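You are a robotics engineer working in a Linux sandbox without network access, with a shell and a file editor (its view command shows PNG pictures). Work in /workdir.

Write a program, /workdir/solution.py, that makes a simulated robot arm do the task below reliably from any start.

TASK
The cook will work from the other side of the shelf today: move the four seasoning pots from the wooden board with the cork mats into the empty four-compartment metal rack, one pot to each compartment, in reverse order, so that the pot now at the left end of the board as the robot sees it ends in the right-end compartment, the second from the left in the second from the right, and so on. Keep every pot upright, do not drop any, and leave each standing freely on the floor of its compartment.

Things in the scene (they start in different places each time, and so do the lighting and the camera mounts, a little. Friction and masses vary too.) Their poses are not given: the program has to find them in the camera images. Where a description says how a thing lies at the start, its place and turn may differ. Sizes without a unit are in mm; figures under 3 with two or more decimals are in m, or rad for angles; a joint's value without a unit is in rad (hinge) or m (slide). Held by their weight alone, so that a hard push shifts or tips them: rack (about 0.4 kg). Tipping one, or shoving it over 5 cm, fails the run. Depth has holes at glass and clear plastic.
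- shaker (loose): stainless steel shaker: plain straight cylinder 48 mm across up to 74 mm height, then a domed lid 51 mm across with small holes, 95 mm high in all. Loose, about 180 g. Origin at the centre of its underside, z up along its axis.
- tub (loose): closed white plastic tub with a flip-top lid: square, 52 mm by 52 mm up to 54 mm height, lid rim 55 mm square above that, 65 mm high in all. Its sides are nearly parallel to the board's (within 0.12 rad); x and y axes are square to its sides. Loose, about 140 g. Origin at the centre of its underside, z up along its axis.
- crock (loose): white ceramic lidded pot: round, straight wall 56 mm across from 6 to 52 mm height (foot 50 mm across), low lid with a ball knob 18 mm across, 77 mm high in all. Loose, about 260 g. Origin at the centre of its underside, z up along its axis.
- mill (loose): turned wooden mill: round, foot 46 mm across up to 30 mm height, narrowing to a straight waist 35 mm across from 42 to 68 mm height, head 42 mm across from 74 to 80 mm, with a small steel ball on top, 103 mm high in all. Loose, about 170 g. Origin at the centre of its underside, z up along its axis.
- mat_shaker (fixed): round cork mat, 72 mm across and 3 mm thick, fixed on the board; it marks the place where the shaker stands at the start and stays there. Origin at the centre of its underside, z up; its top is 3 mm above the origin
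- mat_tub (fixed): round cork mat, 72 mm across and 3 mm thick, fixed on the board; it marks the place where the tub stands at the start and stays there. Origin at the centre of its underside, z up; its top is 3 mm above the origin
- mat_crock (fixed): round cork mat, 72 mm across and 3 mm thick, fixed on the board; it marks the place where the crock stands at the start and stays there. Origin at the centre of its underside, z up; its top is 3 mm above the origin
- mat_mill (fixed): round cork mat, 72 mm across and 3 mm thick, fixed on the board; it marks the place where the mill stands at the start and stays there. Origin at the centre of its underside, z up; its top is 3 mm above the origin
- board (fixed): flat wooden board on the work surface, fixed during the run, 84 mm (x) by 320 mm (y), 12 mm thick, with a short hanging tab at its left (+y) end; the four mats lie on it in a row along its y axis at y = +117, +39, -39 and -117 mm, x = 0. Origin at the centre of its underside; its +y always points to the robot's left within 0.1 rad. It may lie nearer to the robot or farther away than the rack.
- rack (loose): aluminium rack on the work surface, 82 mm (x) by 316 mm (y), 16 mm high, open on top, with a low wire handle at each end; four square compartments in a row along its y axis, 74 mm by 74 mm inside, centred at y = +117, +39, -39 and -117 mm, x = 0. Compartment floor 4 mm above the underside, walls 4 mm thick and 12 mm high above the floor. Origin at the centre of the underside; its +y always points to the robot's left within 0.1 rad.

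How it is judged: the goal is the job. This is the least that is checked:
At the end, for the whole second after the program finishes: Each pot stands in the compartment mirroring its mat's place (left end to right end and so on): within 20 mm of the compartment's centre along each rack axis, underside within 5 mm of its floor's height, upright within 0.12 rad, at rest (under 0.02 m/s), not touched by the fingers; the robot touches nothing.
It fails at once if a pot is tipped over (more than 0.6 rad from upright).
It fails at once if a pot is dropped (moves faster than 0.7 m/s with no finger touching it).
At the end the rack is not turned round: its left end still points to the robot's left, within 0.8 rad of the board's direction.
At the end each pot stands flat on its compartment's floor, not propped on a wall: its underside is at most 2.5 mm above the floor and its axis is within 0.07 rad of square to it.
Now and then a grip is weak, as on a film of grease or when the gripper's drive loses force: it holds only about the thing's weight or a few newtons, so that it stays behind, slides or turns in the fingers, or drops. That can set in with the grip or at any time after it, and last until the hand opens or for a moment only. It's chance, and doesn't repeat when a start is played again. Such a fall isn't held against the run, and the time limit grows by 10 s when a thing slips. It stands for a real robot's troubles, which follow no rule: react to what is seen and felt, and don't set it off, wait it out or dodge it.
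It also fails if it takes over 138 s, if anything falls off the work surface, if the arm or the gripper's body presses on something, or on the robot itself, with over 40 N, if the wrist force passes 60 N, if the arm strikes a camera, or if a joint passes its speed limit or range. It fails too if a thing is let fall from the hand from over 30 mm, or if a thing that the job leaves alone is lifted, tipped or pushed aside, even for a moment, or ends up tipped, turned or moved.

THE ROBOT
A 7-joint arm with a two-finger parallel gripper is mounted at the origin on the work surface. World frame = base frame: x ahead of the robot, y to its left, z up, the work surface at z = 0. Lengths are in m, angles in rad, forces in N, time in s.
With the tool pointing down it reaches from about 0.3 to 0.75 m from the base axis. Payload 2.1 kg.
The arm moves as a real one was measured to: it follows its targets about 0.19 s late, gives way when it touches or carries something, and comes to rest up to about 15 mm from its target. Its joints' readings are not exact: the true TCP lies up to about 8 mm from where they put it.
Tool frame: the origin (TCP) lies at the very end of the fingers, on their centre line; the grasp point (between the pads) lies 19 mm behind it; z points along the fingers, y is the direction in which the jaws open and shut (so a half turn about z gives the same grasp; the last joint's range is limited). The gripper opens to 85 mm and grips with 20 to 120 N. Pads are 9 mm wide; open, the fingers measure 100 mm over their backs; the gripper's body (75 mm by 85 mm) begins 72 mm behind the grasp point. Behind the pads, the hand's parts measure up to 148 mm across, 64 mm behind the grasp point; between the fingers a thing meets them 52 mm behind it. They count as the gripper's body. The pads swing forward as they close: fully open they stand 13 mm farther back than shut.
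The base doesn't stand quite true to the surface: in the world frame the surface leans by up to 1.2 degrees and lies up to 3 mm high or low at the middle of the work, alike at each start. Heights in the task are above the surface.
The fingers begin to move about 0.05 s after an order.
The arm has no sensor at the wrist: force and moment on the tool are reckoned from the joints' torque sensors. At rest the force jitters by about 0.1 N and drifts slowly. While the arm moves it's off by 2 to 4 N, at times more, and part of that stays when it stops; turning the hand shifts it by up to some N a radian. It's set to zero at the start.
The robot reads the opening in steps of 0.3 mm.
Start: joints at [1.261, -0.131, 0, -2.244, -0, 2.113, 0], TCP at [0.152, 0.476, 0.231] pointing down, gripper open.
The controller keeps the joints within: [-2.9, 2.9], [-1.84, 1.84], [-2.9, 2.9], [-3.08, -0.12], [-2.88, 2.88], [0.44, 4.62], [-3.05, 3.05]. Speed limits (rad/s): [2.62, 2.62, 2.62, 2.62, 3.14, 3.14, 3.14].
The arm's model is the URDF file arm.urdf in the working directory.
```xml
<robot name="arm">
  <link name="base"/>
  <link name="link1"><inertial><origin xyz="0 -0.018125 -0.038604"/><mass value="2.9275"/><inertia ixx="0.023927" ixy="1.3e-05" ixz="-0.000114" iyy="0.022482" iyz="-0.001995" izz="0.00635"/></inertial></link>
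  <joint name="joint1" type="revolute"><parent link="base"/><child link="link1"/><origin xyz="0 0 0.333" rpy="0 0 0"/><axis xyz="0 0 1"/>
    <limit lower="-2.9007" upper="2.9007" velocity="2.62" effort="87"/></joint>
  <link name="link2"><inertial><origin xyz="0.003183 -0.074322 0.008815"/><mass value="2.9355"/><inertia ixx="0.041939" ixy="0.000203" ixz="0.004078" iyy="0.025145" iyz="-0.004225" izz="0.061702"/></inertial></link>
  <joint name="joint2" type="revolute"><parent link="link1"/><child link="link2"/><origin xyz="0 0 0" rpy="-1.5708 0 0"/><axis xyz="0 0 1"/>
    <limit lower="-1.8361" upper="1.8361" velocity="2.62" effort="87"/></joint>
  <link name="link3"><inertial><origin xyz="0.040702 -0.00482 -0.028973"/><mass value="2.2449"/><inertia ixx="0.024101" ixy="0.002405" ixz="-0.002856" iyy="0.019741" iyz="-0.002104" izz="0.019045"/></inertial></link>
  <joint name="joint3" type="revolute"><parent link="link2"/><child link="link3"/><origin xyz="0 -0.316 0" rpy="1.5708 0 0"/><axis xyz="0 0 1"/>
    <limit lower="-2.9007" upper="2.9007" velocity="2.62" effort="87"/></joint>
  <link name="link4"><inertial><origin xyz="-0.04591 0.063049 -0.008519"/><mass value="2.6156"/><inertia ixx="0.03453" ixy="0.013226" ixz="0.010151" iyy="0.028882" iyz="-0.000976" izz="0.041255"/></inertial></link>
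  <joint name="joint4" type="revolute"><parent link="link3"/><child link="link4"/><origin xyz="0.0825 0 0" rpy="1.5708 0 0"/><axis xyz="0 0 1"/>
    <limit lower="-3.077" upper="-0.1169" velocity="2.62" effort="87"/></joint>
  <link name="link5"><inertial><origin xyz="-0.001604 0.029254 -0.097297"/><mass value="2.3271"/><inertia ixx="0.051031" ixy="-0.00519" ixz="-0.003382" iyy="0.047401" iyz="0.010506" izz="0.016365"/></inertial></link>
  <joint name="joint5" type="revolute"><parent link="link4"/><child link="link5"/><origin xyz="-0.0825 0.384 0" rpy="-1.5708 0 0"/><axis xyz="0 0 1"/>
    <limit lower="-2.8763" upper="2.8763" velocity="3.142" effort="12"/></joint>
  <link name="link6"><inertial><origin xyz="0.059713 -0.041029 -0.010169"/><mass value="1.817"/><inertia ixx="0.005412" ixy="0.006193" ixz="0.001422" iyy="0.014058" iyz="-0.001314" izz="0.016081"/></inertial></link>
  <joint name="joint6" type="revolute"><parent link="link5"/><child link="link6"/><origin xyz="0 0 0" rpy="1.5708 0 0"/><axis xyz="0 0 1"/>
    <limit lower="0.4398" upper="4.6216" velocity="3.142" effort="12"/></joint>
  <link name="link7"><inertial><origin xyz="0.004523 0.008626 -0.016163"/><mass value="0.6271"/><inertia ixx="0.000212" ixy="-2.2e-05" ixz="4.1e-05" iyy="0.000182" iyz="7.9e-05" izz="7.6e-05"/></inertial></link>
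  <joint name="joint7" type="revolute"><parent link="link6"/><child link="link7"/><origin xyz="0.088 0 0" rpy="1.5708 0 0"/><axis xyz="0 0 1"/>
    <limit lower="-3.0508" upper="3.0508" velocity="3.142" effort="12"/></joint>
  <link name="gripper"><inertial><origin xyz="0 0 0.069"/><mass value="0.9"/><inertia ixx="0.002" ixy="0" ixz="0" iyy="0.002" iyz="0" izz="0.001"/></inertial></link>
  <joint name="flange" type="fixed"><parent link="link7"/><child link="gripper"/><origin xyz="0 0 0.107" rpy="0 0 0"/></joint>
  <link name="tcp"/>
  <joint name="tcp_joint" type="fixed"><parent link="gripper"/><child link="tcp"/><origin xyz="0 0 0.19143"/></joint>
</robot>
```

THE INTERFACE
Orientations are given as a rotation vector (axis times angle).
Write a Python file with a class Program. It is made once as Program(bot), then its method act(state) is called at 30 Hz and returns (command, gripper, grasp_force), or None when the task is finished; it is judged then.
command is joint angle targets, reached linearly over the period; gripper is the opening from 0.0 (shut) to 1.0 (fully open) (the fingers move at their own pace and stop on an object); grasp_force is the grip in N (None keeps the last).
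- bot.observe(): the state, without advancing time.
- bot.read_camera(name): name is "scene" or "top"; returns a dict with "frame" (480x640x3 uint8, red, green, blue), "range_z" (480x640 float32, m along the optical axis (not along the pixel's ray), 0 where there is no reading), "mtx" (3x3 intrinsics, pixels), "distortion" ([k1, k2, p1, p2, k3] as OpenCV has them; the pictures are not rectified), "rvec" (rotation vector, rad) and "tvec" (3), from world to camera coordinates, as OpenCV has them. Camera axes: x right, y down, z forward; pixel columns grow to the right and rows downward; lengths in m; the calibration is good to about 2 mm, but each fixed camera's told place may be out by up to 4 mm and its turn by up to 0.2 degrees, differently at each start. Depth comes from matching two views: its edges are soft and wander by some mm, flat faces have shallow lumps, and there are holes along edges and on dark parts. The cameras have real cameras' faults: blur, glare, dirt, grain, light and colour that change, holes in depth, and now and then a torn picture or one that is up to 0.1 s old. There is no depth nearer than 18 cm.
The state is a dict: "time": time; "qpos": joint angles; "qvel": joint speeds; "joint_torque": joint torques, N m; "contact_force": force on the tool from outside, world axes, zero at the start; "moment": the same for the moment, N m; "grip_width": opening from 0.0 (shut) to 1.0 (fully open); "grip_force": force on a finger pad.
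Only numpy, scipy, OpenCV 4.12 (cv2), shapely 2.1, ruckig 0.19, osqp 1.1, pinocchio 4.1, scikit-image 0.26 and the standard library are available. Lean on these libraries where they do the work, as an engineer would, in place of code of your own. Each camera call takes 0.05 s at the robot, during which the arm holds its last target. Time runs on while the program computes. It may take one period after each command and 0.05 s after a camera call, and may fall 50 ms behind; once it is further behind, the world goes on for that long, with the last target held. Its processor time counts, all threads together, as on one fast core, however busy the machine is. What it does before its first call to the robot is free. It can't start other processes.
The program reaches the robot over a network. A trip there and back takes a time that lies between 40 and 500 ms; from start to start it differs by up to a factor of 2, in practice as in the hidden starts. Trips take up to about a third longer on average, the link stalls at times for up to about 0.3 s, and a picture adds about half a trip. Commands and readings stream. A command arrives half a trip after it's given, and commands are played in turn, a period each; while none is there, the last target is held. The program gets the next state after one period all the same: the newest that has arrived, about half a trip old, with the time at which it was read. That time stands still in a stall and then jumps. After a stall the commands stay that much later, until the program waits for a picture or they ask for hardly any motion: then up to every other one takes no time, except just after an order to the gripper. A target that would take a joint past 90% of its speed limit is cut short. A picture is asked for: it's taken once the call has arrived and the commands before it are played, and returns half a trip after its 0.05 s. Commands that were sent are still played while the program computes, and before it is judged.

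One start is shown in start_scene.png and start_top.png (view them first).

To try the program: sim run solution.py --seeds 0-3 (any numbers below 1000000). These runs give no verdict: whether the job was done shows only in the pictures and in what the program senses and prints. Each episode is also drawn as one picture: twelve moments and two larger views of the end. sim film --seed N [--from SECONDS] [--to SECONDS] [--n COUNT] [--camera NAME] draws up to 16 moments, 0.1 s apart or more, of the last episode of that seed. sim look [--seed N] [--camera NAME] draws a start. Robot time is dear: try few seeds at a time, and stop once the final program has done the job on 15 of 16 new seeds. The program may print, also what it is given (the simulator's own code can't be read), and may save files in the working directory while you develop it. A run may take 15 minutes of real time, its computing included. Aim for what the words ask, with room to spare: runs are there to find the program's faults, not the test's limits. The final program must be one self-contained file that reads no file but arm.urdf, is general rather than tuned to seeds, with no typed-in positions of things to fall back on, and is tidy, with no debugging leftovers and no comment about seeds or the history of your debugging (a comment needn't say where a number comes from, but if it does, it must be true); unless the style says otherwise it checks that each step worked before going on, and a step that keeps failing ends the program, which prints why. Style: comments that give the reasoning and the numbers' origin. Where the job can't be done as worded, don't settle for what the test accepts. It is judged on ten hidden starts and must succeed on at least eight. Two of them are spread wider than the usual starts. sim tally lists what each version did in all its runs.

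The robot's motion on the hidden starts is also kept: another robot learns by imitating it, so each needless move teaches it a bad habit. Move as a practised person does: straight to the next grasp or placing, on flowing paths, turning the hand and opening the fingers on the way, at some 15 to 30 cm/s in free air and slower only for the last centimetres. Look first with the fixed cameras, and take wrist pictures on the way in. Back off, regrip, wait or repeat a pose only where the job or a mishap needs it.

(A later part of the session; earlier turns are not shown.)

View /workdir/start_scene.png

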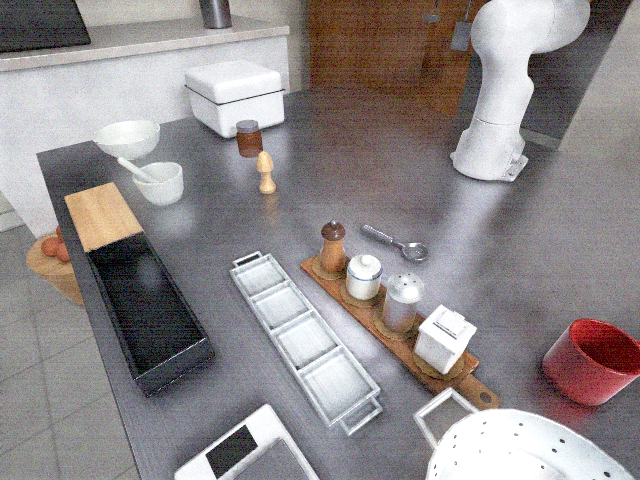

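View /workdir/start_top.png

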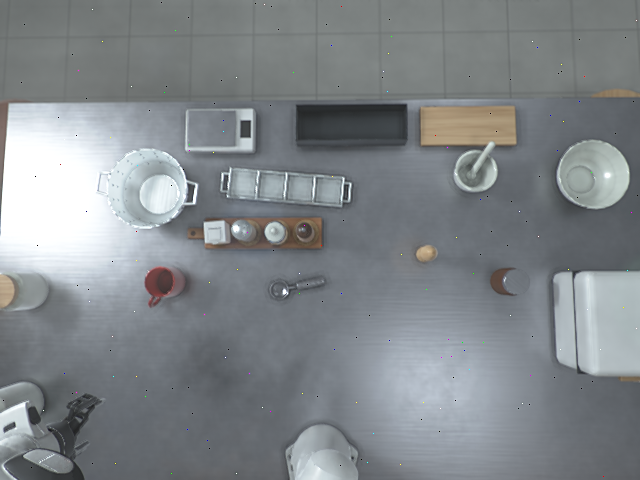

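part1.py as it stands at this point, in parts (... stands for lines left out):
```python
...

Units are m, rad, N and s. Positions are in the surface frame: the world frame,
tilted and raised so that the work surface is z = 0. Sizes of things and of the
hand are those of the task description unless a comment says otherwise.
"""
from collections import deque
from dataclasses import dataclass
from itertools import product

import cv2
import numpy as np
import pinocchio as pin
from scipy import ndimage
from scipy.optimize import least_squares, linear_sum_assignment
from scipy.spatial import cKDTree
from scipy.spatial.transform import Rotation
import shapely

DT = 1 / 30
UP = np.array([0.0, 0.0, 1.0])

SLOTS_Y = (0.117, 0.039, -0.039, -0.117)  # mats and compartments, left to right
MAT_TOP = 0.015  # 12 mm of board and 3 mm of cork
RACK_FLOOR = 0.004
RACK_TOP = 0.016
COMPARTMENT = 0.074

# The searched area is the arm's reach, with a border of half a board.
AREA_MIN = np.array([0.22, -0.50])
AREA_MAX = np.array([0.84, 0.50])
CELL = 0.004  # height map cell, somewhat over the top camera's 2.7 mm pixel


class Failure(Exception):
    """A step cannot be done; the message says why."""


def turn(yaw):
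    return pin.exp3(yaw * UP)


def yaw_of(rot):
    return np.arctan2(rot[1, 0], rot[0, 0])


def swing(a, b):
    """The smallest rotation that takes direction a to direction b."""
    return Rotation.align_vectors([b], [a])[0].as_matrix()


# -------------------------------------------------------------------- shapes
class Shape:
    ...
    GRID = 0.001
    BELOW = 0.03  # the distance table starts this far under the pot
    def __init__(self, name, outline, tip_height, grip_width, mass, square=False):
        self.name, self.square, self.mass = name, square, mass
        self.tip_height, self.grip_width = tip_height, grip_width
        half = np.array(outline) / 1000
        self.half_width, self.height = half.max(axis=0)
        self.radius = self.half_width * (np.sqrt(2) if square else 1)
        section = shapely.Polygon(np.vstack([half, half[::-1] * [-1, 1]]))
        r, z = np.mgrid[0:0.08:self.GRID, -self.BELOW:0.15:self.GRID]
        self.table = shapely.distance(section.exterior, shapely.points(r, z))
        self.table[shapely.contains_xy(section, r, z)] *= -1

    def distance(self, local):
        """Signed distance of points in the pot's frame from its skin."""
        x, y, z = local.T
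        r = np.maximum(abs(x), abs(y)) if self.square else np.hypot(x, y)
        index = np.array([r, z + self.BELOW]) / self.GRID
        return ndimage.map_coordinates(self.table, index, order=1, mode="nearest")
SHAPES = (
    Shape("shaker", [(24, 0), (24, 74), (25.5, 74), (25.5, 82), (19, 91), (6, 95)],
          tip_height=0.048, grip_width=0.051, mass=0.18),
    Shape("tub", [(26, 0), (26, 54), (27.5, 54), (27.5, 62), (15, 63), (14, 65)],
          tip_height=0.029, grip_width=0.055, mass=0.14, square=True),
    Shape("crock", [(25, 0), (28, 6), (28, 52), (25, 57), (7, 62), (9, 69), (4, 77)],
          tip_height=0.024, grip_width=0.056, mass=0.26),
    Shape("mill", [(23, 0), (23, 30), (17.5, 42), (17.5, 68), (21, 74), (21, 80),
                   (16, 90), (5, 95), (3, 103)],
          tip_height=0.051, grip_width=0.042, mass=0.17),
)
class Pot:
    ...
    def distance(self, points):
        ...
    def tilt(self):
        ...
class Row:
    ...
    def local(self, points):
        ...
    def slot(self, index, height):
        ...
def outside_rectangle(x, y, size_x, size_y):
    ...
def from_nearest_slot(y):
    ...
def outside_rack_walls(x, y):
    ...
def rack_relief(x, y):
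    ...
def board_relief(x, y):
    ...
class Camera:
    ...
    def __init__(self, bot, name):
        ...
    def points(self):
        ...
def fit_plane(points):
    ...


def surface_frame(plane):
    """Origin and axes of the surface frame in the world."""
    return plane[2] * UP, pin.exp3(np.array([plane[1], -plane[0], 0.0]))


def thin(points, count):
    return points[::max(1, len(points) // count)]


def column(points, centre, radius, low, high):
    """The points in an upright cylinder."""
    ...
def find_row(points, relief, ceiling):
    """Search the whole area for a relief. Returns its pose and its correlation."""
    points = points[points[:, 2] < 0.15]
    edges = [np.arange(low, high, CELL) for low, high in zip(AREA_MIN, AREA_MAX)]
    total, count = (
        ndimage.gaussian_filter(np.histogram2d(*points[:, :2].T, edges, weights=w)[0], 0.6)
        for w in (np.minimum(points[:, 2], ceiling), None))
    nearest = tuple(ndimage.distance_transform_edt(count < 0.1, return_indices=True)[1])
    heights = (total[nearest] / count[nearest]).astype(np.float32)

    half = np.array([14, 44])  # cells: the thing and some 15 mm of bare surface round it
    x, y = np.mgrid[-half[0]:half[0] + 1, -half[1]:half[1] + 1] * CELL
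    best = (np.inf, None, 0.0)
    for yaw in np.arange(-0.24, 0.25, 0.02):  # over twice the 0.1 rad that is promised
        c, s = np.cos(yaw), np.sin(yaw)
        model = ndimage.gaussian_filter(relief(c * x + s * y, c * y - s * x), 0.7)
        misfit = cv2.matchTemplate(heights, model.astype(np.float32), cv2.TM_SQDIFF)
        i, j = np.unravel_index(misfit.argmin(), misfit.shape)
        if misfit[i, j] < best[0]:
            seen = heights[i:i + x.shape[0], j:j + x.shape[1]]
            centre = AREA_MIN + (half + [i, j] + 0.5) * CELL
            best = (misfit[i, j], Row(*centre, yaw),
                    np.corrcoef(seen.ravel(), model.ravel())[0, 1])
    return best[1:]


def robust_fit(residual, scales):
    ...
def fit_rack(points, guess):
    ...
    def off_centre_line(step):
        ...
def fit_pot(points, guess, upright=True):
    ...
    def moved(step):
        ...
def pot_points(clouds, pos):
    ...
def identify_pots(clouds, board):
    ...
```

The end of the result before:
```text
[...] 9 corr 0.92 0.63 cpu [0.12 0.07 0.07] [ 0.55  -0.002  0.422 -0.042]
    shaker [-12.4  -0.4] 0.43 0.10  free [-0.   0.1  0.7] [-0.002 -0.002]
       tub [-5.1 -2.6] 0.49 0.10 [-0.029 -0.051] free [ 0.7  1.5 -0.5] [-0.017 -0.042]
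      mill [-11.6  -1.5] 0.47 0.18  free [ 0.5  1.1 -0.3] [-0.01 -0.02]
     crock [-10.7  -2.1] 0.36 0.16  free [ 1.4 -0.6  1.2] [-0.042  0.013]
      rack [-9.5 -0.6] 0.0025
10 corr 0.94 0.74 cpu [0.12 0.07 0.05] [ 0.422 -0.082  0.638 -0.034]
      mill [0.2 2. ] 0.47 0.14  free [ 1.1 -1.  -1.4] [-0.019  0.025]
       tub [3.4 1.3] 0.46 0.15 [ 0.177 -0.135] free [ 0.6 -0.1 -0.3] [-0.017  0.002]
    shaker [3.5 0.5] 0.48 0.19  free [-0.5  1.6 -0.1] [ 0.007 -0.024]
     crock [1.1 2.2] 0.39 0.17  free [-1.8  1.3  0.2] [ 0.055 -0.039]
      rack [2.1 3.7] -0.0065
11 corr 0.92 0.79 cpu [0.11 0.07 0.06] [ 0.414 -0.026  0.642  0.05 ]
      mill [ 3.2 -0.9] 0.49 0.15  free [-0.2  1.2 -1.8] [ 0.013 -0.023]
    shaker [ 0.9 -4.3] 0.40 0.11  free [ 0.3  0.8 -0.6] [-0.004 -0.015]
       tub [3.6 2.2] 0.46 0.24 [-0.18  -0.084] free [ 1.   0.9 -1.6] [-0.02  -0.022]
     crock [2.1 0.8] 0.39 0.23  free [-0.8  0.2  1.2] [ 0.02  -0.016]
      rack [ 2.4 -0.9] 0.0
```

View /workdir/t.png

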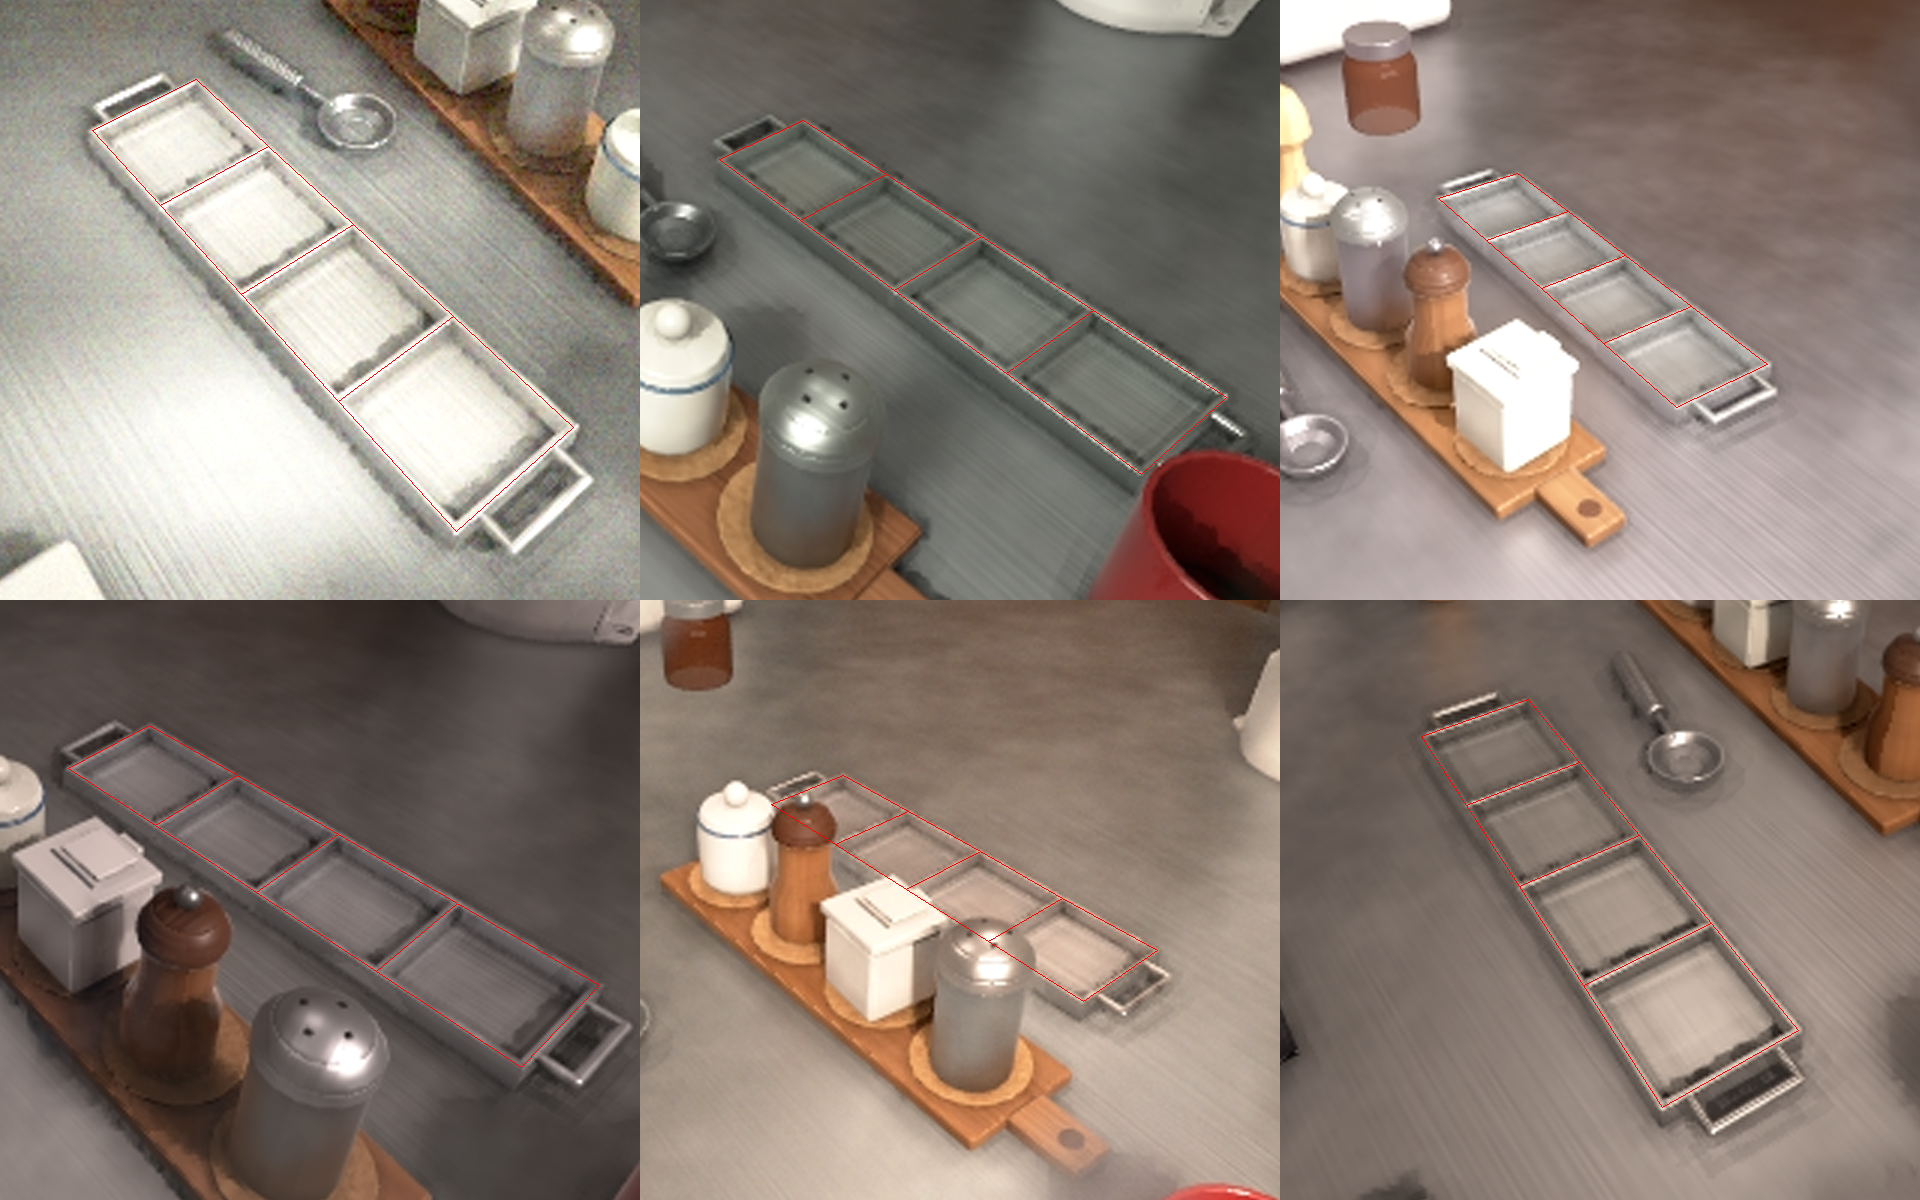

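```bash
cd /workdir; cat > part2.py <<'E'


@dataclass
class Hand:
    """Pose of the TCP and the gap between the pads."""
    pos: np.ndarray
    rot: np.ndarray
    gap: float

    def distance(self, points):
        """Rough distance of points from the hand and the wrist, as a few boxes."""
        x, y, z = ((points - self.pos) @ self.rot).T
        x, y, back, pad = abs(x), abs(y), -z, self.gap / 2
        # Half thickness, span from the centre line, and span behind the TCP;
        # the thicknesses and the wrist's size are read off depth pictures.
        boxes = ((0.005, pad, pad + 0.008, pad_setback(self.gap), 0.03),  # tips
                 (0.010, pad, pad + 0.014, 0.025, 0.07),  # fingers
                 (0.020, pad, pad + 0.032, 0.060, 0.13),  # knuckles
                 (0.020, -1.0, 0.066, 0.075, 0.14),  # palm
                 (0.040, -1.0, 0.043, 0.091, 0.20),  # body
                 (0.080, -1.0, 0.080, 0.190, 0.40))  # wrist
        return np.min([np.max([x - half, inner - y, y - outer, front - back, back - rear], axis=0)
                       for half, inner, outer, front, rear in boxes], axis=0)


def pad_setback(gap):
    """The pads swing on an arc: 13 mm back when fully open."""
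    return 0.013 * (gap / FULL_GAP) ** 2


def hand_error(points, hand):
    """How far the hand is seen from where it is thought to be, across its axis.

    From 145 to 178 mm behind the TCP, depth pictures show the gripper's body as
    a plain cylinder, 75 mm across. Returns None if it is not seen well.
    """
    local = (points[points[:, 2] > 0.08] - hand.pos) @ hand.rot
    ring = thin(column(local, np.zeros(2), 0.058, -0.178, -0.145), 400)[:, :2]
    if len(ring) < 60:
        return None
    centre, misfit = robust_fit(lambda c: np.hypot(*(ring - c).T) - 0.0375, [0.005, 0.005])
    return hand.rot[:, :2] @ centre if misfit < GOOD_FIT else None


class Scene:
    """What is known about the things on the work surface."""

    def __init__(self, bot):
        self.side, self.top = Camera(bot, "scene"), Camera(bot, "top")
        side = top = np.empty((0, 3))
        for count in range(1, 6):
            # Holes and lumps differ from picture to picture, so pool at least two.
            top = np.vstack([top, self.top.points()])
            side = np.vstack([side, self.side.points()])
            if count < 2:
                continue
            both = np.vstack([top, side])
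            self.board, board_match = find_row(both, board_relief, ceiling=0.075)
            self.rack, rack_match = find_row(both, rack_relief, ceiling=0.030)
            # True matches were measured at about 0.9 (board) and 0.6 to 0.8 (rack).
            if board_match > 0.65 and rack_match > 0.45:
                break
        else:
            raise Failure("the board and the rack are not both to be seen")

        # The scene camera is nearer and sees the pots' walls, so its fits are the
        # ones used; the top camera is brought into line with them.
        self.pots = [fit_pot(pot_points([side], pot.pos), pot)[0]
                     for pot in identify_pots([top, side], self.board)]
        self.top.shift = np.median(
            [pot.pos - fit_pot(pot_points([top], pot.pos), pot)[0].pos for pot in self.pots], axis=0)
        self.rack = fit_rack(side, fit_rack(side, self.rack))

        rest = np.vstack([top + self.top.shift, side])
        rest = rest[rest[:, 2] > LOW_THINGS]
        self.clutter = solid_voxels(self.without_pots(rest, margin=0.018))

    def without_pots(self, points, margin, keep=None):
        for pot in self.pots:
            if pot is not keep:
                points = points[pot.distance(points) > margin]
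        return points

    def obstacles(self, but=None):
        """Points on everything higher than the board and the rack."""
        return np.vstack([self.clutter] + [pot.skin() for pot in self.pots if pot is not but])

    def candidates(self, points, pot, hand, radius):
        """The points near a pot that belong to nothing else that is known."""
        points = column(points, pot.middle, radius, LOW_THINGS, max(pot.middle[2], 0.06) + 0.07)
        points = self.without_pots(points, margin=0.008, keep=pot)
        points = points[hand.distance(points) > 0.004]
        return points[cKDTree(self.clutter).query(points, distance_upper_bound=0.01)[0] > 0.01]

    def confirm(self, points, pot, hand):
        """Whether a pot stands about where it is thought to; if so, refine its pose."""
        points = thin(self.candidates(points, pot, hand, pot.shape.radius + 0.015), 400)
        if len(points) < 40:
            return False
        seen, misfit = fit_pot(points, pot)
        print('   confirm', pot.shape.name, len(points), round(misfit, 2), ((seen.pos - pot.pos) * 1e3).round(1), round(yaw_of(seen.rot) - yaw_of(pot.rot), 2))  #DBG
        if misfit < GOOD_FIT:
            pot.pos, pot.rot = seen.pos, seen.rot
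        return misfit < GOOD_FIT

    def search(self, points, pot, hand, radius):
        """Find a pot that may have moved, leaned or fallen. Returns whether it was found."""
        points = largest_cluster(self.candidates(points, pot, hand, radius))
        if len(points) < 40:
            return False
        points = thin(points, 300)
        fits = []
        for tilt, yaw in [(0, yaw_of(pot.rot))] + list(product((0.5, 1.57), np.arange(6) * 1.05)):
            rot = turn(yaw) @ pin.exp3(np.array([0, tilt, 0]))
            pos = points.mean(axis=0) - 0.01 * UP - rot[:, 2] * pot.shape.height / 2
            fits.append(fit_pot(points, Pot(pot.shape, pos, rot), upright=False))
        # A squat pot looks much the same on its side, so in doubt it is upright.
        seen, misfit = min(fits, key=lambda fit: fit[1] * (1 + 0.15 * min(fit[0].tilt, 1.2)))
        print('   search', pot.shape.name, len(points), round(misfit, 2), seen.pos.round(4), seen.rot[:, 2].round(2))  #DBG
        if misfit < FAIR_FIT:
            pot.pos, pot.rot = seen.pos, seen.rot
        return misfit < FAIR_FIT

    def is_home(self, pot, max_tilt=0.1):
        """Whether a pot is on its compartment's floor.

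        Propped on a 12 mm wall it would lean over 0.2 rad, or stand that much higher.
        """
        offset = (pot.pos - self.rack.slot(pot.goal, RACK_FLOOR)) @ turn(self.rack.yaw)
        return abs(offset[:2]).max() < 0.017 and offset[2] < 0.006 and pot.tilt < max_tilt


def solid_voxels(points, size=0.006):
    """One point per voxel, without the stray points that depth leaves in the air."""
    cells = np.round(points / size).astype(int)
    _, first, counts = np.unique(cells @ [1 << 20, 1 << 10, 1], return_index=True,
                                 return_counts=True)
    voxels = cells[first[counts >= 2]] * size
    return voxels[cKDTree(voxels).query_ball_point(voxels, 1.8 * size, return_length=True) >= 5]


def largest_cluster(points, size=0.006):
    if len(points) == 0:
        return points
    cells = tuple(((points - points.min(axis=0)) / size).astype(int).T)
    grid = np.zeros(np.max(cells, axis=1) + 1, bool)
    grid[cells] = True
    labels = ndimage.label(ndimage.binary_dilation(grid), np.ones((3, 3, 3)))[0][cells]
    return points[labels == np.bincount(labels).argmax()]


# ----------------------------------------------------------------------- arm

class Arm:
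    """Kinematics, and joint targets that make the soft arm follow a wanted pose.

    The arm behaves like springs and dampers, at the joints and at the tool, that
    pull against dry friction. The numbers are fitted to recorded motions. Each
    target leads the wanted pose by the stretch that the springs need.
    """

    JOINT_SPRING = np.array([40.0, 32, 50, 25, 35, 25, 10])
    JOINT_DAMPER = np.array([4.0, 6, 5, 5, 3, 2, 1])
    TOOL_SPRING = np.repeat([310.0, 25], 3)
    TOOL_DAMPER = np.repeat([27.0, 3], 3)
    FRICTION = np.array([0.55, 0.85, 0.3, 0.55, 0.5, 0.7, 0.5])
    BIAS = np.array([0.4, -0.7, 0.5, 0.5, 0, 0, -0.1])

    def __init__(self):
        self.model = pin.buildModelFromUrdf("arm.urdf")
        self.data = self.model.createData()
        self.tcp = self.model.getFrameId("tcp")
        self.origin, self.axes = np.zeros(3), np.eye(3)  # the surface frame
        self.offset = np.zeros(3)  # TCP as the camera sees it, less TCP by the joints
        self.load = 0.0  # weight in the hand
        self.wanted = deque(maxlen=16)  # recent wanted joint angles, newest last
        self.sliding = np.zeros(7)  # direction of each joint's last motion, -1 to 1
        self.trim = np.zeros(7)  # integral of the error that the model leaves

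    def start(self, q, plane):
        self.origin, self.axes = surface_frame(plane)
        self.wanted.extend([np.array(q)] * self.wanted.maxlen)

    def pose(self, q):
        pin.framesForwardKinematics(self.model, self.data, q)
        frame = self.data.oMf[self.tcp]
        return ((frame.translation - self.origin) @ self.axes + self.offset,
                self.axes.T @ frame.rotation)

    def jacobian(self, q):
        return pin.computeFrameJacobian(self.model, self.data, q, self.tcp,
                                        pin.LOCAL_WORLD_ALIGNED)

    def solve(self, q, pos, rot):
        """Joint angles near q for a pose. Joint 3, the spare one, stays as it is."""
        free = [0, 1, 3, 4, 5, 6]
        q = q.copy()
        for _ in range(3):
            at_pos, at_rot = self.pose(q)
            error = np.r_[self.axes @ (pos - at_pos), self.axes @ pin.log3(rot @ at_rot.T)]
            jac = self.jacobian(q)[:, free]
            q[free] += np.linalg.solve(jac.T @ jac + 1e-4 * np.eye(6), jac.T @ error)
            q = np.clip(q, self.model.lowerPositionLimit + 0.1, self.model.upperPositionLimit - 0.1)
        return q

    def target(self, pos, rot):
        """The joint target for this period."""
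        last = self.wanted[-1]
        step = np.clip(self.solve(last, pos, rot) - last, -1.6 * DT, 1.6 * DT)
        self.wanted.append(last + step)
        # Friction is taken to turn round over 3 mrad, which keeps the targets smooth.
        self.sliding = np.clip(self.sliding + np.clip(step / 0.0015, -0.5, 0.5), -1, 1)
        jac = self.jacobian(last)
        spring = np.diag(self.JOINT_SPRING) + (jac.T * self.TOOL_SPRING) @ jac
        damper = np.diag(self.JOINT_DAMPER) + (jac.T * self.TOOL_DAMPER) @ jac
        torque = damper @ step / DT + self.FRICTION * self.sliding + self.BIAS + jac[2] * self.load
        return last + step + np.linalg.solve(spring, torque) + self.trim

    def learn(self, q):
        """Integrate the error from the path; the delay varies, so take its nearest point."""
        path = np.array(self.wanted)[:-3]
        legs = np.diff(path, axis=0)
        along = ((q - path[:-1]) * legs).sum(axis=1) / ((legs ** 2).sum(axis=1) + 1e-12)
        errors = path[:-1] + np.clip(along, 0, 1)[:, None] * legs - q
        error = errors[np.linalg.norm(errors, axis=1).argmin()]
        # A gain of 1.5 per second does not overshoot with the loop's 0.3 s of delay.
        self.trim = np.clip(self.trim + 1.5 * DT * error, -0.03, 0.03)


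# --------------------------------------------------------------------- paths

def profile(length, speed, accel):
    """Share of the way done at each period of a jerk-limited move from rest to rest."""
    length = max(abs(length), 1e-4)
    request, move = ruckig.InputParameter(1), ruckig.Trajectory(1)
    request.current_position, request.target_position = [0.0], [length]
    request.max_velocity, request.max_acceleration = [speed], [accel]
    request.max_jerk = [6 * accel]
    ruckig.Ruckig(1).calculate(request, move)
    times = np.linspace(0, move.duration, int(move.duration / DT) + 2)
    return np.array([move.at_time(t)[0][0] for t in times]) / length


def blend(rot_a, rot_b, share):
    return pin.exp3(share * pin.log3(rot_b @ rot_a.T)) @ rot_a


def safe_heights(track, start, end, body, obstacles):
    """The lowest TCP height at each place on a track.

    body is what moves, as upright pegs: rows of the lowest point in the tool
    frame and a radius.
    """
    heights = []
    for share, place in zip(np.linspace(0, 1, len(track)), track):
        pegs = body[:, :3] @ blend(start.rot, end.rot, share).T
        near = obstacles[np.hypot(*(obstacles[:, :2] - place).T) < 0.07 + abs(pegs[:, :2]).max()]
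        under = cdist(place + pegs[:, :2], near[:, :2]) < body[:, 3:] + SIDE_ROOM
        tops = np.max(under * near[:, 2], axis=1, initial=RACK_TOP)
        heights.append((tops - pegs[:, 2]).max() + HEAD_ROOM)
    return ndimage.maximum_filter1d(heights, 3)


def choose_track(start, end, body, obstacles):
    """The straight line, or a bow to one side if going round is shorter than going over."""
    a, b = start.pos[:2], end.pos[:2]
    u = np.linspace(0, 1, 60)[:, None]
    obstacles = column(obstacles, (a + b) / 2, np.linalg.norm(b - a) / 2 + 0.15, 0, 0.3)
    best = (np.inf,)
    for corner, bow in [(a, 0)] + list(product(([a[0], b[1]], [b[0], a[1]]), (0.6, 1.0))):
        control = (1 - bow) * (a + b) / 2 + bow * np.array(corner)
        line = shapely.LineString((1 - u) ** 2 * a + 2 * u * (1 - u) * control + u ** 2 * b)
        track = shapely.get_coordinates(line.interpolate(np.linspace(0, line.length, 30)))
        heights = safe_heights(track, start, end, body, obstacles)
        cost = line.length + 2 * heights.max()
        if cost < best[0]:
            best = (cost, track, line.length, heights)
    return best[1:]


def plan_hop(start, end, body, obstacles):
    """Poses, one per period, that rise, cross and descend in one flowing move.

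    The three parts overlap as far as the obstacles allow. At each end the hand
    keeps within a steep funnel, so that fingers pass pots, and pots pass walls,
    going straight up or down.
    """
    track, length, heights = choose_track(start, end, body, obstacles)
    angle = np.linalg.norm(pin.log3(end.rot @ start.rot.T))
    cross = profile(max(length, angle * CROSS_SPEED / TURN_SPEED), CROSS_SPEED, 0.7)
    knots = np.linspace(0, 1, len(track))
    need = np.min([np.interp(cross, knots, heights),
                   start.pos[2] + FUNNEL * length * cross,
                   end.pos[2] + FUNNEL * length * (1 - cross)], axis=0)
    peak = max(need.max() + 0.005, start.pos[2], end.pos[2])
    if need.max() <= start.pos[2] and end.pos[2] <= start.pos[2]:
        peak = start.pos[2]
    rise = (peak - start.pos[2]) * profile(peak - start.pos[2], 0.22, 0.8)
    fall = (peak - end.pos[2]) * profile(peak - end.pos[2], 0.18, 0.4)

    def at(values, ticks):
        return values[np.clip(ticks, 0, len(values) - 1)]

    ticks = np.arange(len(cross))
    need = need - start.pos[2] - 0.001
    cross_from = next(n for n in count() if (at(rise, ticks + n) >= need).all())
    ticks = ticks + cross_from
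    fall_from = next(n for n in count(max(0, ticks[-1] - len(fall)))
                     if (at(rise, ticks) - at(fall, ticks - n) >= need).all())
    ticks = np.arange(1, max(fall_from + len(fall), cross_from + len(cross), len(rise)))
    shares = at(cross, ticks - cross_from)
    places = np.c_[CubicSpline(knots, track)(shares),
                   start.pos[2] + at(rise, ticks) - at(fall, ticks - fall_from)]
    return [(pos, blend(start.rot, end.rot, share)) for pos, share in zip(places, shares)]


def plan_line(start, end):
    """A short move in free space; the sideways part is done within the first half."""
    way = end.pos - start.pos
    shares = profile(np.linalg.norm(way), 0.18, 0.45)
    early = np.interp(2 * np.arange(len(shares)), np.arange(len(shares)), shares)
    return [(start.pos + way * [side, side, share], blend(start.rot, end.rot, side))
            for share, side in zip(shares[1:], early[1:])]


def hand_pegs(gap):
    """The underside of the hand, for safe_heights: tips, knuckles and palm."""
    pegs = [(0, 0, -0.071, 0.02)]
    for side in (-1, 1):
        pegs += [(0, side * (gap / 2 + 0.005), -pad_setback(gap), 0.008),
                 (0, side * (gap / 2 + 0.018), -0.060, 0.020)]
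    return np.array(pegs)


# ----------------------------------------------------------------------- job

def pointing_down(yaw):
    """Tool orientation with the jaws closing along the direction yaw."""
    return turn(yaw + np.pi / 2) @ np.diag([1.0, -1.0, -1.0])


class Program:
    def __init__(self, bot):
        self.bot = bot
        self.arm = Arm()
        self.scene = self.state = None
        self.gap = FULL_GAP  # ordered opening
        self.hand_seen = False
        self.job = self.run()

    def act(self, state):
        self.state = state
        try:
            return next(self.job, None)
        except Failure as failure:
            print(f"Stopped: {failure}.")
            return None

    def hand(self):
        """The hand as the joints' readings have it."""
        return Hand(*self.arm.pose(self.state["qpos"]), self.state["grip_width"] * FULL_GAP)

    def wanted(self):
        return Hand(*self.arm.pose(self.arm.wanted[-1]), self.gap)

    def command(self, pos, rot, free=True):
        """One period's command. Errors are only corrected while nothing is touched."""
        if free:
            self.arm.learn(self.state["qpos"])
        return self.arm.target(pos, rot), self.gap / FULL_GAP, GRIP_FORCE

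    def hold(self, done, timeout, free=False):
        """Keep the pose until done() is true. Returns whether it came true in time."""
        here = self.wanted()
        for _ in range(round(timeout / DT)):
            if done():
                return True
            yield self.command(here.pos, here.rot, free)
        return done()

    def speed(self):
        return np.linalg.norm(self.arm.jacobian(self.state["qpos"])[:3] @ self.state["qvel"])

    def miss(self):
        return self.hand().pos - self.wanted().pos

    def look(self):
        """Take a scene picture, and correct the hand's position by it."""
        points = self.scene.side.points()
        self.state = self.bot.observe()
        error = hand_error(points, self.hand())
        print('   hand', None if error is None else (error * 1e3).round(1), 'miss', (self.miss() * 1e3).round(1), 't', self.state['time'])  #DBG
        if error is not None:
            self.arm.offset = self.arm.offset + error
            self.hand_seen = True
        return points

    def run(self):
        self.scene = Scene(self.bot)
        self.arm.start(self.state["qpos"], (2 * self.scene.side.plane + self.scene.top.plane) / 3)
        for pot in self.scene.pots:
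            yaw = yaw_of(pot.rot) if pot.shape.square else self.scene.board.yaw
            grasp = Hand(pot.pos + UP * (pot.shape.tip_height - pad_setback(pot.shape.grip_width)), pointing_down(yaw), FULL_GAP)
            self.gap = FULL_GAP
            if not self.hand_seen:
                over = Hand(pot.pos + UP * (pot.shape.height + 0.005), grasp.rot, FULL_GAP)
                for p in plan_hop(self.wanted(), over, hand_pegs(FULL_GAP), self.scene.obstacles()):
                    yield self.command(*p)
                yield from self.hold(lambda: self.speed() < 0.03, 0.5, True)
                self.look()
                path = plan_line(self.wanted(), grasp)
            else:
                path = plan_hop(self.wanted(), grasp, hand_pegs(FULL_GAP), self.scene.obstacles())
            for p in path:
                yield self.command(*p)
            yield from self.hold(lambda: np.linalg.norm(self.miss()) < 0.004, 1.0, True)
            self.gap = 0
            yield from self.hold(lambda: False, DT)
            pts = self.look()
            yield from self.hold(lambda: self.state['grip_force'] > 20, 1.0)
            h = self.hand()
            inp = (pot.pos - h.pos) @ h.rot
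            print(pot.shape.name, 'grip', round(h.gap, 4), self.state['grip_force'], inp.round(4))
            self.scene.confirm(self.look(), pot, h)
            inp[1] = 0
            rot = pointing_down(self.scene.rack.yaw)
            goal = self.scene.rack.slot(pot.goal, RACK_FLOOR)
            end = Hand(goal - rot @ inp - 0.003 * UP, rot, 0)
            self.arm.load = pot.shape.mass * 9.81
            for p in plan_hop(self.wanted(), end, np.vstack([hand_pegs(h.gap), [*inp, pot.shape.radius]]), self.scene.obstacles(pot)):
                yield self.command(*p)
            self.arm.load = 0
            yield from self.hold(lambda: self.speed() < 0.01, 1.0)
            pot.pos, pot.rot = goal, turn(self.scene.rack.yaw)
            pts = self.look()
            print('   down', self.state['contact_force'].round(1), round(self.hand().gap, 4), self.state['grip_force'])
            for other in self.scene.pots:
                self.scene.confirm(pts, other, self.hand())
            self.gap = FULL_GAP
            yield from self.hold(lambda: self.hand().gap > h.gap + 0.006, 1.0)
        w = self.wanted()
        for p in plan_line(w, Hand(w.pos + 0.08 * UP, w.rot, 0)):
            yield self.command(*p)
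E
python3 - <<'E'
s=open('part1.py').read()
s=s.replace("from itertools import product","from itertools import count, product").replace("import pinocchio as pin\n","import pinocchio as pin\nimport ruckig\nimport shapely\n").replace("Rotation\nimport shapely\n","Rotation\n").replace("from scipy.optimize","from scipy.interpolate import CubicSpline\nfrom scipy.optimize").replace("from scipy.spatial.transform","from scipy.spatial.distance import cdist\nfrom scipy.spatial.transform")
s=s.replace("2.7 mm pixel\n",'''2.7 mm pixel
LOW_THINGS = 0.022  # points under this may be the board, the rack or depth noise

# Mean robust misfit of points on a shape. Right fits were measured at 0.05 to 0.25.
GOOD_FIT = 0.32
FAIR_FIT = 0.50

FULL_GAP = 0.085
GRIP_FORCE = 50.0  # holds the heaviest pot (2.6 N) ten times over at a friction of 0.3
CROSS_SPEED = 0.28
TURN_SPEED = 1.0
SIDE_ROOM = 0.014  # kept beside things in passing
HEAD_ROOM = 0.020  # kept over them
FUNNEL = 15.0  # height gained per sideways distance at the ends of a hop
''')
s=s.replace("r, z)] *= -1\n","""r, z)] *= -1
        angles = np.arange(16) * np.pi / 8
        ring = np.c_[np.cos(angles), np.sin(angles)]
        if square:
            ring /= abs(ring).max(axis=1, keepdims=True)
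        levels = shapely.get_coordinates(shapely.LineString(half).segmentize(0.02))
        self.skin = np.vstack([np.c_[ring * r, np.full(len(ring), z)] for r, z in levels])
""")
s=s.replace("""    @property
    def tilt""","""    def skin(self):
        return self.shape.skin @ self.rot.T + self.pos

    @property
    def middle(self):
        return self.pos + self.rot[:, 2] * self.shape.height / 2

    @property
    def tilt""").replace("total, count =","total, hits =").replace("(count < 0.1","(hits < 0.1").replace("/ count[nearest]","/ hits[nearest]").replace("def thin(points, count)","def thin(points, about)").replace("// count)","// about)")
open('solution.py','w').write(s+open('part2.py').read().replace("for count in range(1, 6)","for taken in range(1, 6)").replace("if count < 2","if taken < 2"))
E
cat > logtail.py <<'E'

import pickle,time as _t
_P=Program
class Program(_P):
    def __init__(s,bot):
        super().__init__(bot);s.log=[]
    def act(s,st):
        r=super().act(st)
        if r: s.log.append((st,r,s.arm.wanted[-1],s.arm.load,s.arm.trim,s.state['time']))
        else:
            f='data/log_%d.pkl'%_t.time_ns();pickle.dump((s.log,s.bot.read_camera('scene'),s.bot.read_camera('top')),open(f,'wb'));print(f)
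        return r
E
cat solution.py logtail.py > dev.py; sim run dev.py --seeds 0-3
```

```text
seed 0: ran (29.77 s, 0.27 s of it while the program computed)
  peaks (forces smoothed over 0.04 s; joint_speed as a share of its limit): {'wrist_N': 20.51, 'joint_speed': 0.44}
  printed:
       hand [-4.2 -4.1  0. ] miss [ 1.1 -3.  -5.6] t 3.2417
       hand [-0.3 -0.   0. ] miss [-1.2  1.3 -2.3] t 4.5667
    crock grip 0.0545 23.733897020579207 [-0.0014  0.0002  0.0167]
       hand [0.4 0.2 0. ] miss [1.  1.7 0.1] t 4.8917
       confirm crock 411 0.24 [-2.1  1.2  0. ] 0.0
       hand [-1.4  1.6  0. ] miss [3.3 0.8 5.5] t 7.3667
       down [-4.2  0.3  4.5] 0.0534 56.468632123729776
       confirm crock 753 0.14 [-1.2  3.9  0. ] 0.0
       confirm shaker 537 0.13 [-0.2  0.5  0. ] 0.0
       confirm tub 539 0.12 [-0.1  0.6  0. ] 0.01
       confirm mill 586 0.16 [-0.1  0.1  0. ] 0.0
       hand [ 1.3 -0.9  0. ] miss [ 4.7 -1.  -3.8] t 10.7833
    shaker grip 0.0487 51.64847343311305 [ 0.0003 -0.0071  0.0409]
       hand [0.2 0.4 0. ] miss [ 5.7 -0.3 -2.1] t 11.15
       confirm shaker 467 0.13 [ 3.9 -0.4  0. ] 0.0
       hand [ 0.1 -0.1 -0. ] miss [3.5 3.5 4.2] t 13.25
       down [-5.   0.3  5.9] 0.0487 52.31952374546722
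       confirm crock 86 0.09 [0.1 0.6 0. ] 0.0
       confirm shaker 515 0.09 [0.  4.3 0. ] 0.0
       confirm tub 527 0.15 [-0.3 -0.4  0. ] -0.01
       confirm mill 529 0.17 [0.2 0.2 0. ] 0.0
       hand [-0.1 -0.7 -0. ] miss [ 5.3  0.5 -2.8] t 16.7833
    tub grip 0.0531 52.40566522767571 [-0.0005 -0.0062  0.0225]
       hand [-0.1  0.4 -0. ] miss [ 6.   0.6 -0.6] t 17.1667
       confirm tub 439 0.12 [ 3.5 -0.8  0. ] 0.01
       hand [ 0.1 -1.3 -0. ] miss [ 0.7 -4.2  5.8] t 19.75
       down [-3.4  0.8  4.9] 0.0529 55.26245600992297
       confirm crock 676 0.11 [-0.6  0.1  0. ] 0.0
       confirm shaker 201 0.07 [-0.5  3.5  0. ] 0.0
       confirm tub 518 0.1 [-2.9 -4.9  0. ] -0.03
       hand [-2.3  3.3 -0. ] miss [ 1.8  0.2 -2.3] t 23.275
    mill grip 0.0389 50.24105528454466 [-0.0035 -0.0004  0.0462]
       hand [ 1.3 -0.6  0. ] miss [ 3.1  0.1 -1.4] t 23.725
       confirm mill 558 0.14 [-0.7  0.2  0. ] 0.0
       hand None miss [ 9.5 -4.8  4.3] t 26.7083
       down [-7.2 -1.   6.8] 0.0389 51.194697977668085
       confirm crock 688 0.1 [ 0.4 -0.2  0. ] 0.0
       confirm shaker 547 0.09 [ 0.4 -3.   0. ] 0.0
       confirm tub 782 0.14 [0.7 2.2 0. ] -0.0
       confirm mill 403 0.11 [ 8.2 -6.3  0. ] 0.0
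    data/log_1799217194194261917.pkl
seed 1: ran (31.87 s, 0.3 s of it while the program computed)
  peaks (forces smoothed over 0.04 s; joint_speed as a share of its limit): {'wrist_N': 22.49, 'joint_speed': 0.44}
  printed:
       hand [-3.  -3.6 -0. ] miss [ 4.8 -1.1 -4.1] t 3.95
       hand [ 0.3  3.  -0. ] miss [-0.7  1.1 -2.4] t 5.6333
    shaker grip 0.0484 51.70277284195038 [-0.0042 -0.0011  0.0422]
       hand [0. 0. 0.] miss [ 0.4  1.3 -0.8] t 6.0083
       confirm shaker 587 0.08 [-0.5 -0.3  0. ] 0.0
       hand [-0.  -0.6 -0. ] miss [ 0.9 -1.9  1.9] t 8.6
       down [0.8 1.2 4.2] 0.0484 52.19965995202074
       confirm shaker 683 0.15 [-0.4 -2.3  0. ] 0.0
       confirm crock 496 0.1 [-0.1  0.3  0. ] 0.0
       confirm mill 571 0.1 [0.4 0.1 0. ] 0.0
       confirm tub 439 0.13 [ 0.3 -0.   0. ] 0.03
       hand [-0.6  0.9 -0. ] miss [ 4.8  0.8 -0.8] t 12.2667
    crock grip 0.0534 55.00264958656601 [-0.0015 -0.0044  0.0184]
       hand [0.8 0.2 0. ] miss [ 3.1  0.6 -0.1] t 12.625
       confirm crock 549 0.16 [1.7 0.2 0. ] 0.0
       hand [-0.7 -1.5 -0. ] miss [0.  0.2 1.6] t 15.0167
       down [0.4 2.4 1.8] 0.0534 55.588049592769764
       confirm shaker 618 0.12 [-0.7  1.3  0. ] 0.0
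       confirm crock 515 0.11 [-3.2 -2.2  0. ] 0.0
       confirm mill 586 0.09 [-0.1  0.   0. ] 0.0
       confirm tub 442 0.14 [0.1 0.4 0. ] -0.01
       hand [0.5 1.6 0. ] miss [ 3.9  1.2 -0.2] t 18.4667
    mill grip 0.0394 50.37794533639996 [-0.0025 -0.0048  0.048 ]
       hand [-0.  -0.2 -0. ] miss [2.8 1.1 0.1] t 18.9
       confirm mill 540 0.11 [0.7 0.  0. ] 0.0
       hand [-0.2 -2.   0. ] miss [-3.5 -1.8  1.5] t 21.425
       down [1.3 1.6 2.7] 0.0392 51.34262230564843
       confirm shaker 426 0.1 [-0.3 -0.2  0. ] 0.0
       confirm crock 406 0.12 [-0.4 -0.5  0. ] 0.0
       confirm mill 651 0.15 [-6.8 -4.3  0. ] 0.0
       confirm tub 469 0.13 [-0.2 -0.3  0. ] 0.0
       hand [0.3 2.  0. ] miss [ 4.8  0.4 -0.6] t 25.275
    tub grip 0.0531 53.153579486534 [-0.0015 -0.0052  0.0235]
       hand [ 0.6 -0.1  0. ] miss [ 2.9  0.5 -0.1] t 25.6417
       confirm tub 565 0.15 [ 1.8 -0.1  0. ] 0.0
       hand [-0.3 -2.2 -0. ] miss [-6.1 -2.9  1.3] t 28.9083
       down [1.7 1.8 0.7] 0.0531 53.08967934004613
       confirm shaker 409 0.09 [-0.1  0.1  0. ] 0.0
       confirm crock 407 0.11 [-0.2  0.1  0. ] 0.0
       confirm mill 468 0.11 [-0.7 -0.9  0. ] 0.0
       confirm tub 416 0.14 [-9.8 -7.   0. ] -0.02
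    data/log_1799217193813062934.pkl
seed 2: ran (30.62 s, 0.23 s of it while the program computed)
  peaks (forces smoothed over 0.04 s; joint_speed as a share of its limit): {'wrist_N': 19.25, 'joint_speed': 0.49}
  printed:
       hand [-5.3 -2.8  0. ] miss [ 5.1  1.1 -8.7] t 3.8917
       hand [-0.5  3.2 -0. ] miss [-0.8  0.5 -3. ] t 5.75
    tub grip 0.0534 52.4046757571341 [-0.0034  0.0011  0.0216]
       hand [-0.1 -0.2 -0. ] miss [ 0.5  0.3 -1. ] t 6.1417
       confirm tub 522 0.14 [-2.5  0.8  0. ] 0.02
       hand [0.6 1.1 0. ] miss [ 2.1 -0.7  4. ] t 8.9167
       down [ 0.5 -2.9  3.8] 0.0534 52.91927224636311
       confirm tub 425 0.13 [1.2 2.6 0. ] 0.0
       confirm shaker 447 0.13 [ 0.3 -0.7  0. ] 0.0
       confirm mill 586 0.14 [-0.3  0.1  0. ] 0.0
       confirm crock 419 0.17 [ 1.  -0.8  0. ] 0.0
       hand [-0.8 -2.2  0. ] miss [ 6.3 -2.6 -2.1] t 12.4417
    shaker grip 0.0489 51.77512289994411 [ 0.0039 -0.0071  0.0423]
       hand [0.3 0.9 0. ] miss [ 6.7 -2.1 -0.6] t 12.825
       confirm shaker 479 0.16 [ 4.  -0.3  0. ] 0.0
       hand [0.8 0.5 0. ] miss [4.7 0.2 2.3] t 14.875
       down [-0.5  0.6  7. ] 0.0487 52.54578165127896
       confirm tub 59 0.2 [-1.   9.3  0. ] 0.02
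       confirm shaker 513 0.13 [3.6 1.1 0. ] 0.0
       confirm mill 646 0.12 [ 0.7 -0.5  0. ] 0.0
       confirm crock 402 0.12 [-0.1 -0.3  0. ] 0.0
       hand [-1.4 -0.5 -0. ] miss [3.4 0.5 0. ] t 17.7417
    mill grip 0.0397 47.32864664679806 [-0.0006 -0.003   0.0482]
       hand [0.4 0.5 0. ] miss [4.4 0.6 0.7] t 18.1417
       confirm mill 680 0.19 [ 2.  -0.1  0. ] 0.0
       hand [0.9 0.6 0. ] miss [ 6.9 -1.2  3.8] t 20.65
       down [-0.9 -0.3  5.1] 0.0394 51.38754832599467
       confirm tub 53 0.07 [-1.7 -3.8  0. ] 0.08
       confirm mill 518 0.13 [ 4.3 -0.5  0. ] 0.0
       confirm crock 451 0.13 [ 2.7 -0.6  0. ] 0.0
       hand [ 0.2 -0.9  0. ] miss [ 3.7 -1.4 -2. ] t 24.425
    crock grip 0.054 51.958483916325804 [ 0.0021 -0.0044  0.0167]
       hand [-0.4  0.4 -0. ] miss [ 4.1 -1.5 -0.3] t 24.75
       confirm crock 588 0.22 [ 2.7 -0.   0. ] 0.0
       hand [0.4 0.4 0. ] miss [ 9.1 -2.8  3.4] t 27.65
       down [-1.6 -1.   6.5] 0.054 55.4075160347594
       confirm tub 52 0.06 [1.9 0.4 0. ] -0.06
       confirm crock 584 0.11 [ 7.2 -4.   0. ] 0.0
    data/log_1799217195661957997.pkl
seed 3: ran (28.01 s, 0.27 s of it while the program computed)
  peaks (forces smoothed over 0.04 s; joint_speed as a share of its limit): {'wrist_N': 25.64, 'joint_speed': 0.4}
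  printed:
       hand [-1.8 -0.1  0. ] miss [ 4.8 -0.  -8.5] t 3.9167
       hand [0.1 1.8 0. ] miss [-2.4  2.1 -2.6] t 4.925
    tub grip 0.0534 45.17606235021958 [-0.0036  0.0003  0.0217]
       hand [0.  0.2 0. ] miss [-0.5  1.7 -1. ] t 5.225
       confirm tub 468 0.1 [-2.5 -0.5  0. ] 0.03
       hand [1.  0.3 0. ] miss [5.2 1.3 2. ] t 7.7833
       down [-1.5 -1.1  5.2] 0.0531 54.00146135646082
       confirm tub 483 0.26 [5.4 2.1 0. ] -0.01
       confirm mill 748 0.14 [ 1.  -0.3  0. ] 0.0
       confirm shaker 701 0.16 [-0.5 -0.4  0. ] 0.0
       confirm crock 414 0.19 [-0.  -0.9  0. ] 0.0
       hand [-2.1  0.3 -0. ] miss [ 4.  -1.5 -1. ] t 11.2
    mill grip 0.0397 50.48976195610365 [ 0.0011 -0.0028  0.0474]
       hand [0.4 0.  0. ] miss [ 4.1 -1.2 -0. ] t 11.55
       confirm mill 769 0.12 [0.4 0.2 0. ] 0.0
       hand [ 0.2 -1.3  0. ] miss [-3.4  1.1  1.9] t 13.6167
       down [-0.9 -0.   0.4] 0.0394 51.88739933499164
       confirm tub 348 0.31 [-0.7  1.4  0. ] -0.06
       confirm mill 455 0.16 [-5.1  0.9  0. ] 0.0
       confirm shaker 417 0.17 [0.4 0.4 0. ] 0.0
       confirm crock 415 0.19 [ 0.2 -0.2  0. ] 0.0
       hand [-0.8  1.8 -0. ] miss [ -2.3  -1.7 -14.5] t 16.1167
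    shaker grip 0.0484 36.163646531203995 [0.0005 0.0015 0.0302]
       hand [-0.5  0.4 -0. ] miss [ -0.9  -2.1 -12.8] t 16.4583
       confirm shaker 730 0.15 [-1.4 -0.5  0. ] 0.0
       hand [ 1.5 -0.9  0. ] miss [-2.   2.8  2.1] t 18.6
       down [-0.1 -2.1  0.4] 0.0475 53.84463896043599
       confirm tub 500 0.21 [-0.4 -0.8  0. ] 0.04
       confirm mill 116 0.17 [-1.2  1.2  0. ] 0.0
       confirm shaker 559 0.1 [-1.7 -1.   0. ] 0.0
       confirm crock 598 0.13 [0.  0.1 0. ] 0.0
       hand [0.5 0.4 0. ] miss [ 5.6 -0.7 -1.1] t 22.1417
    crock grip 0.0537 55.4654688246228 [ 0.0007 -0.0049  0.0183]
       hand [ 0.7 -0.2  0. ] miss [ 2.8 -0.3 -0.1] t 22.45
       confirm crock 590 0.15 [ 3.8 -1.3  0. ] 0.0
       hand [-2.4 -1.7 -0. ] miss [-3.1 -0.9  2. ] t 25.2083
       down [-2.4  1.6  0.5] 0.0537 55.875463882111944
       confirm tub 499 0.24 [ 0.1 -0.2  0. ] 0.01
       confirm mill 447 0.21 [ 0.1 -1.1  0. ] 0.0
       confirm shaker 197 0.11 [-0.5  1.2  0. ] 0.0
       confirm crock 535 0.17 [-6.7 -5.7  0. ] 0.0
    data/log_1799217191473104891.pkl
seed 0 drawn, picture: /workdir/pics/film_17_0.png
seed 1 drawn, picture: /workdir/pics/film_17_1.png
seed 2 drawn, picture: /workdir/pics/film_17_2.png
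seed 3 drawn, picture: /workdir/pics/film_17_3.png
4 run
```

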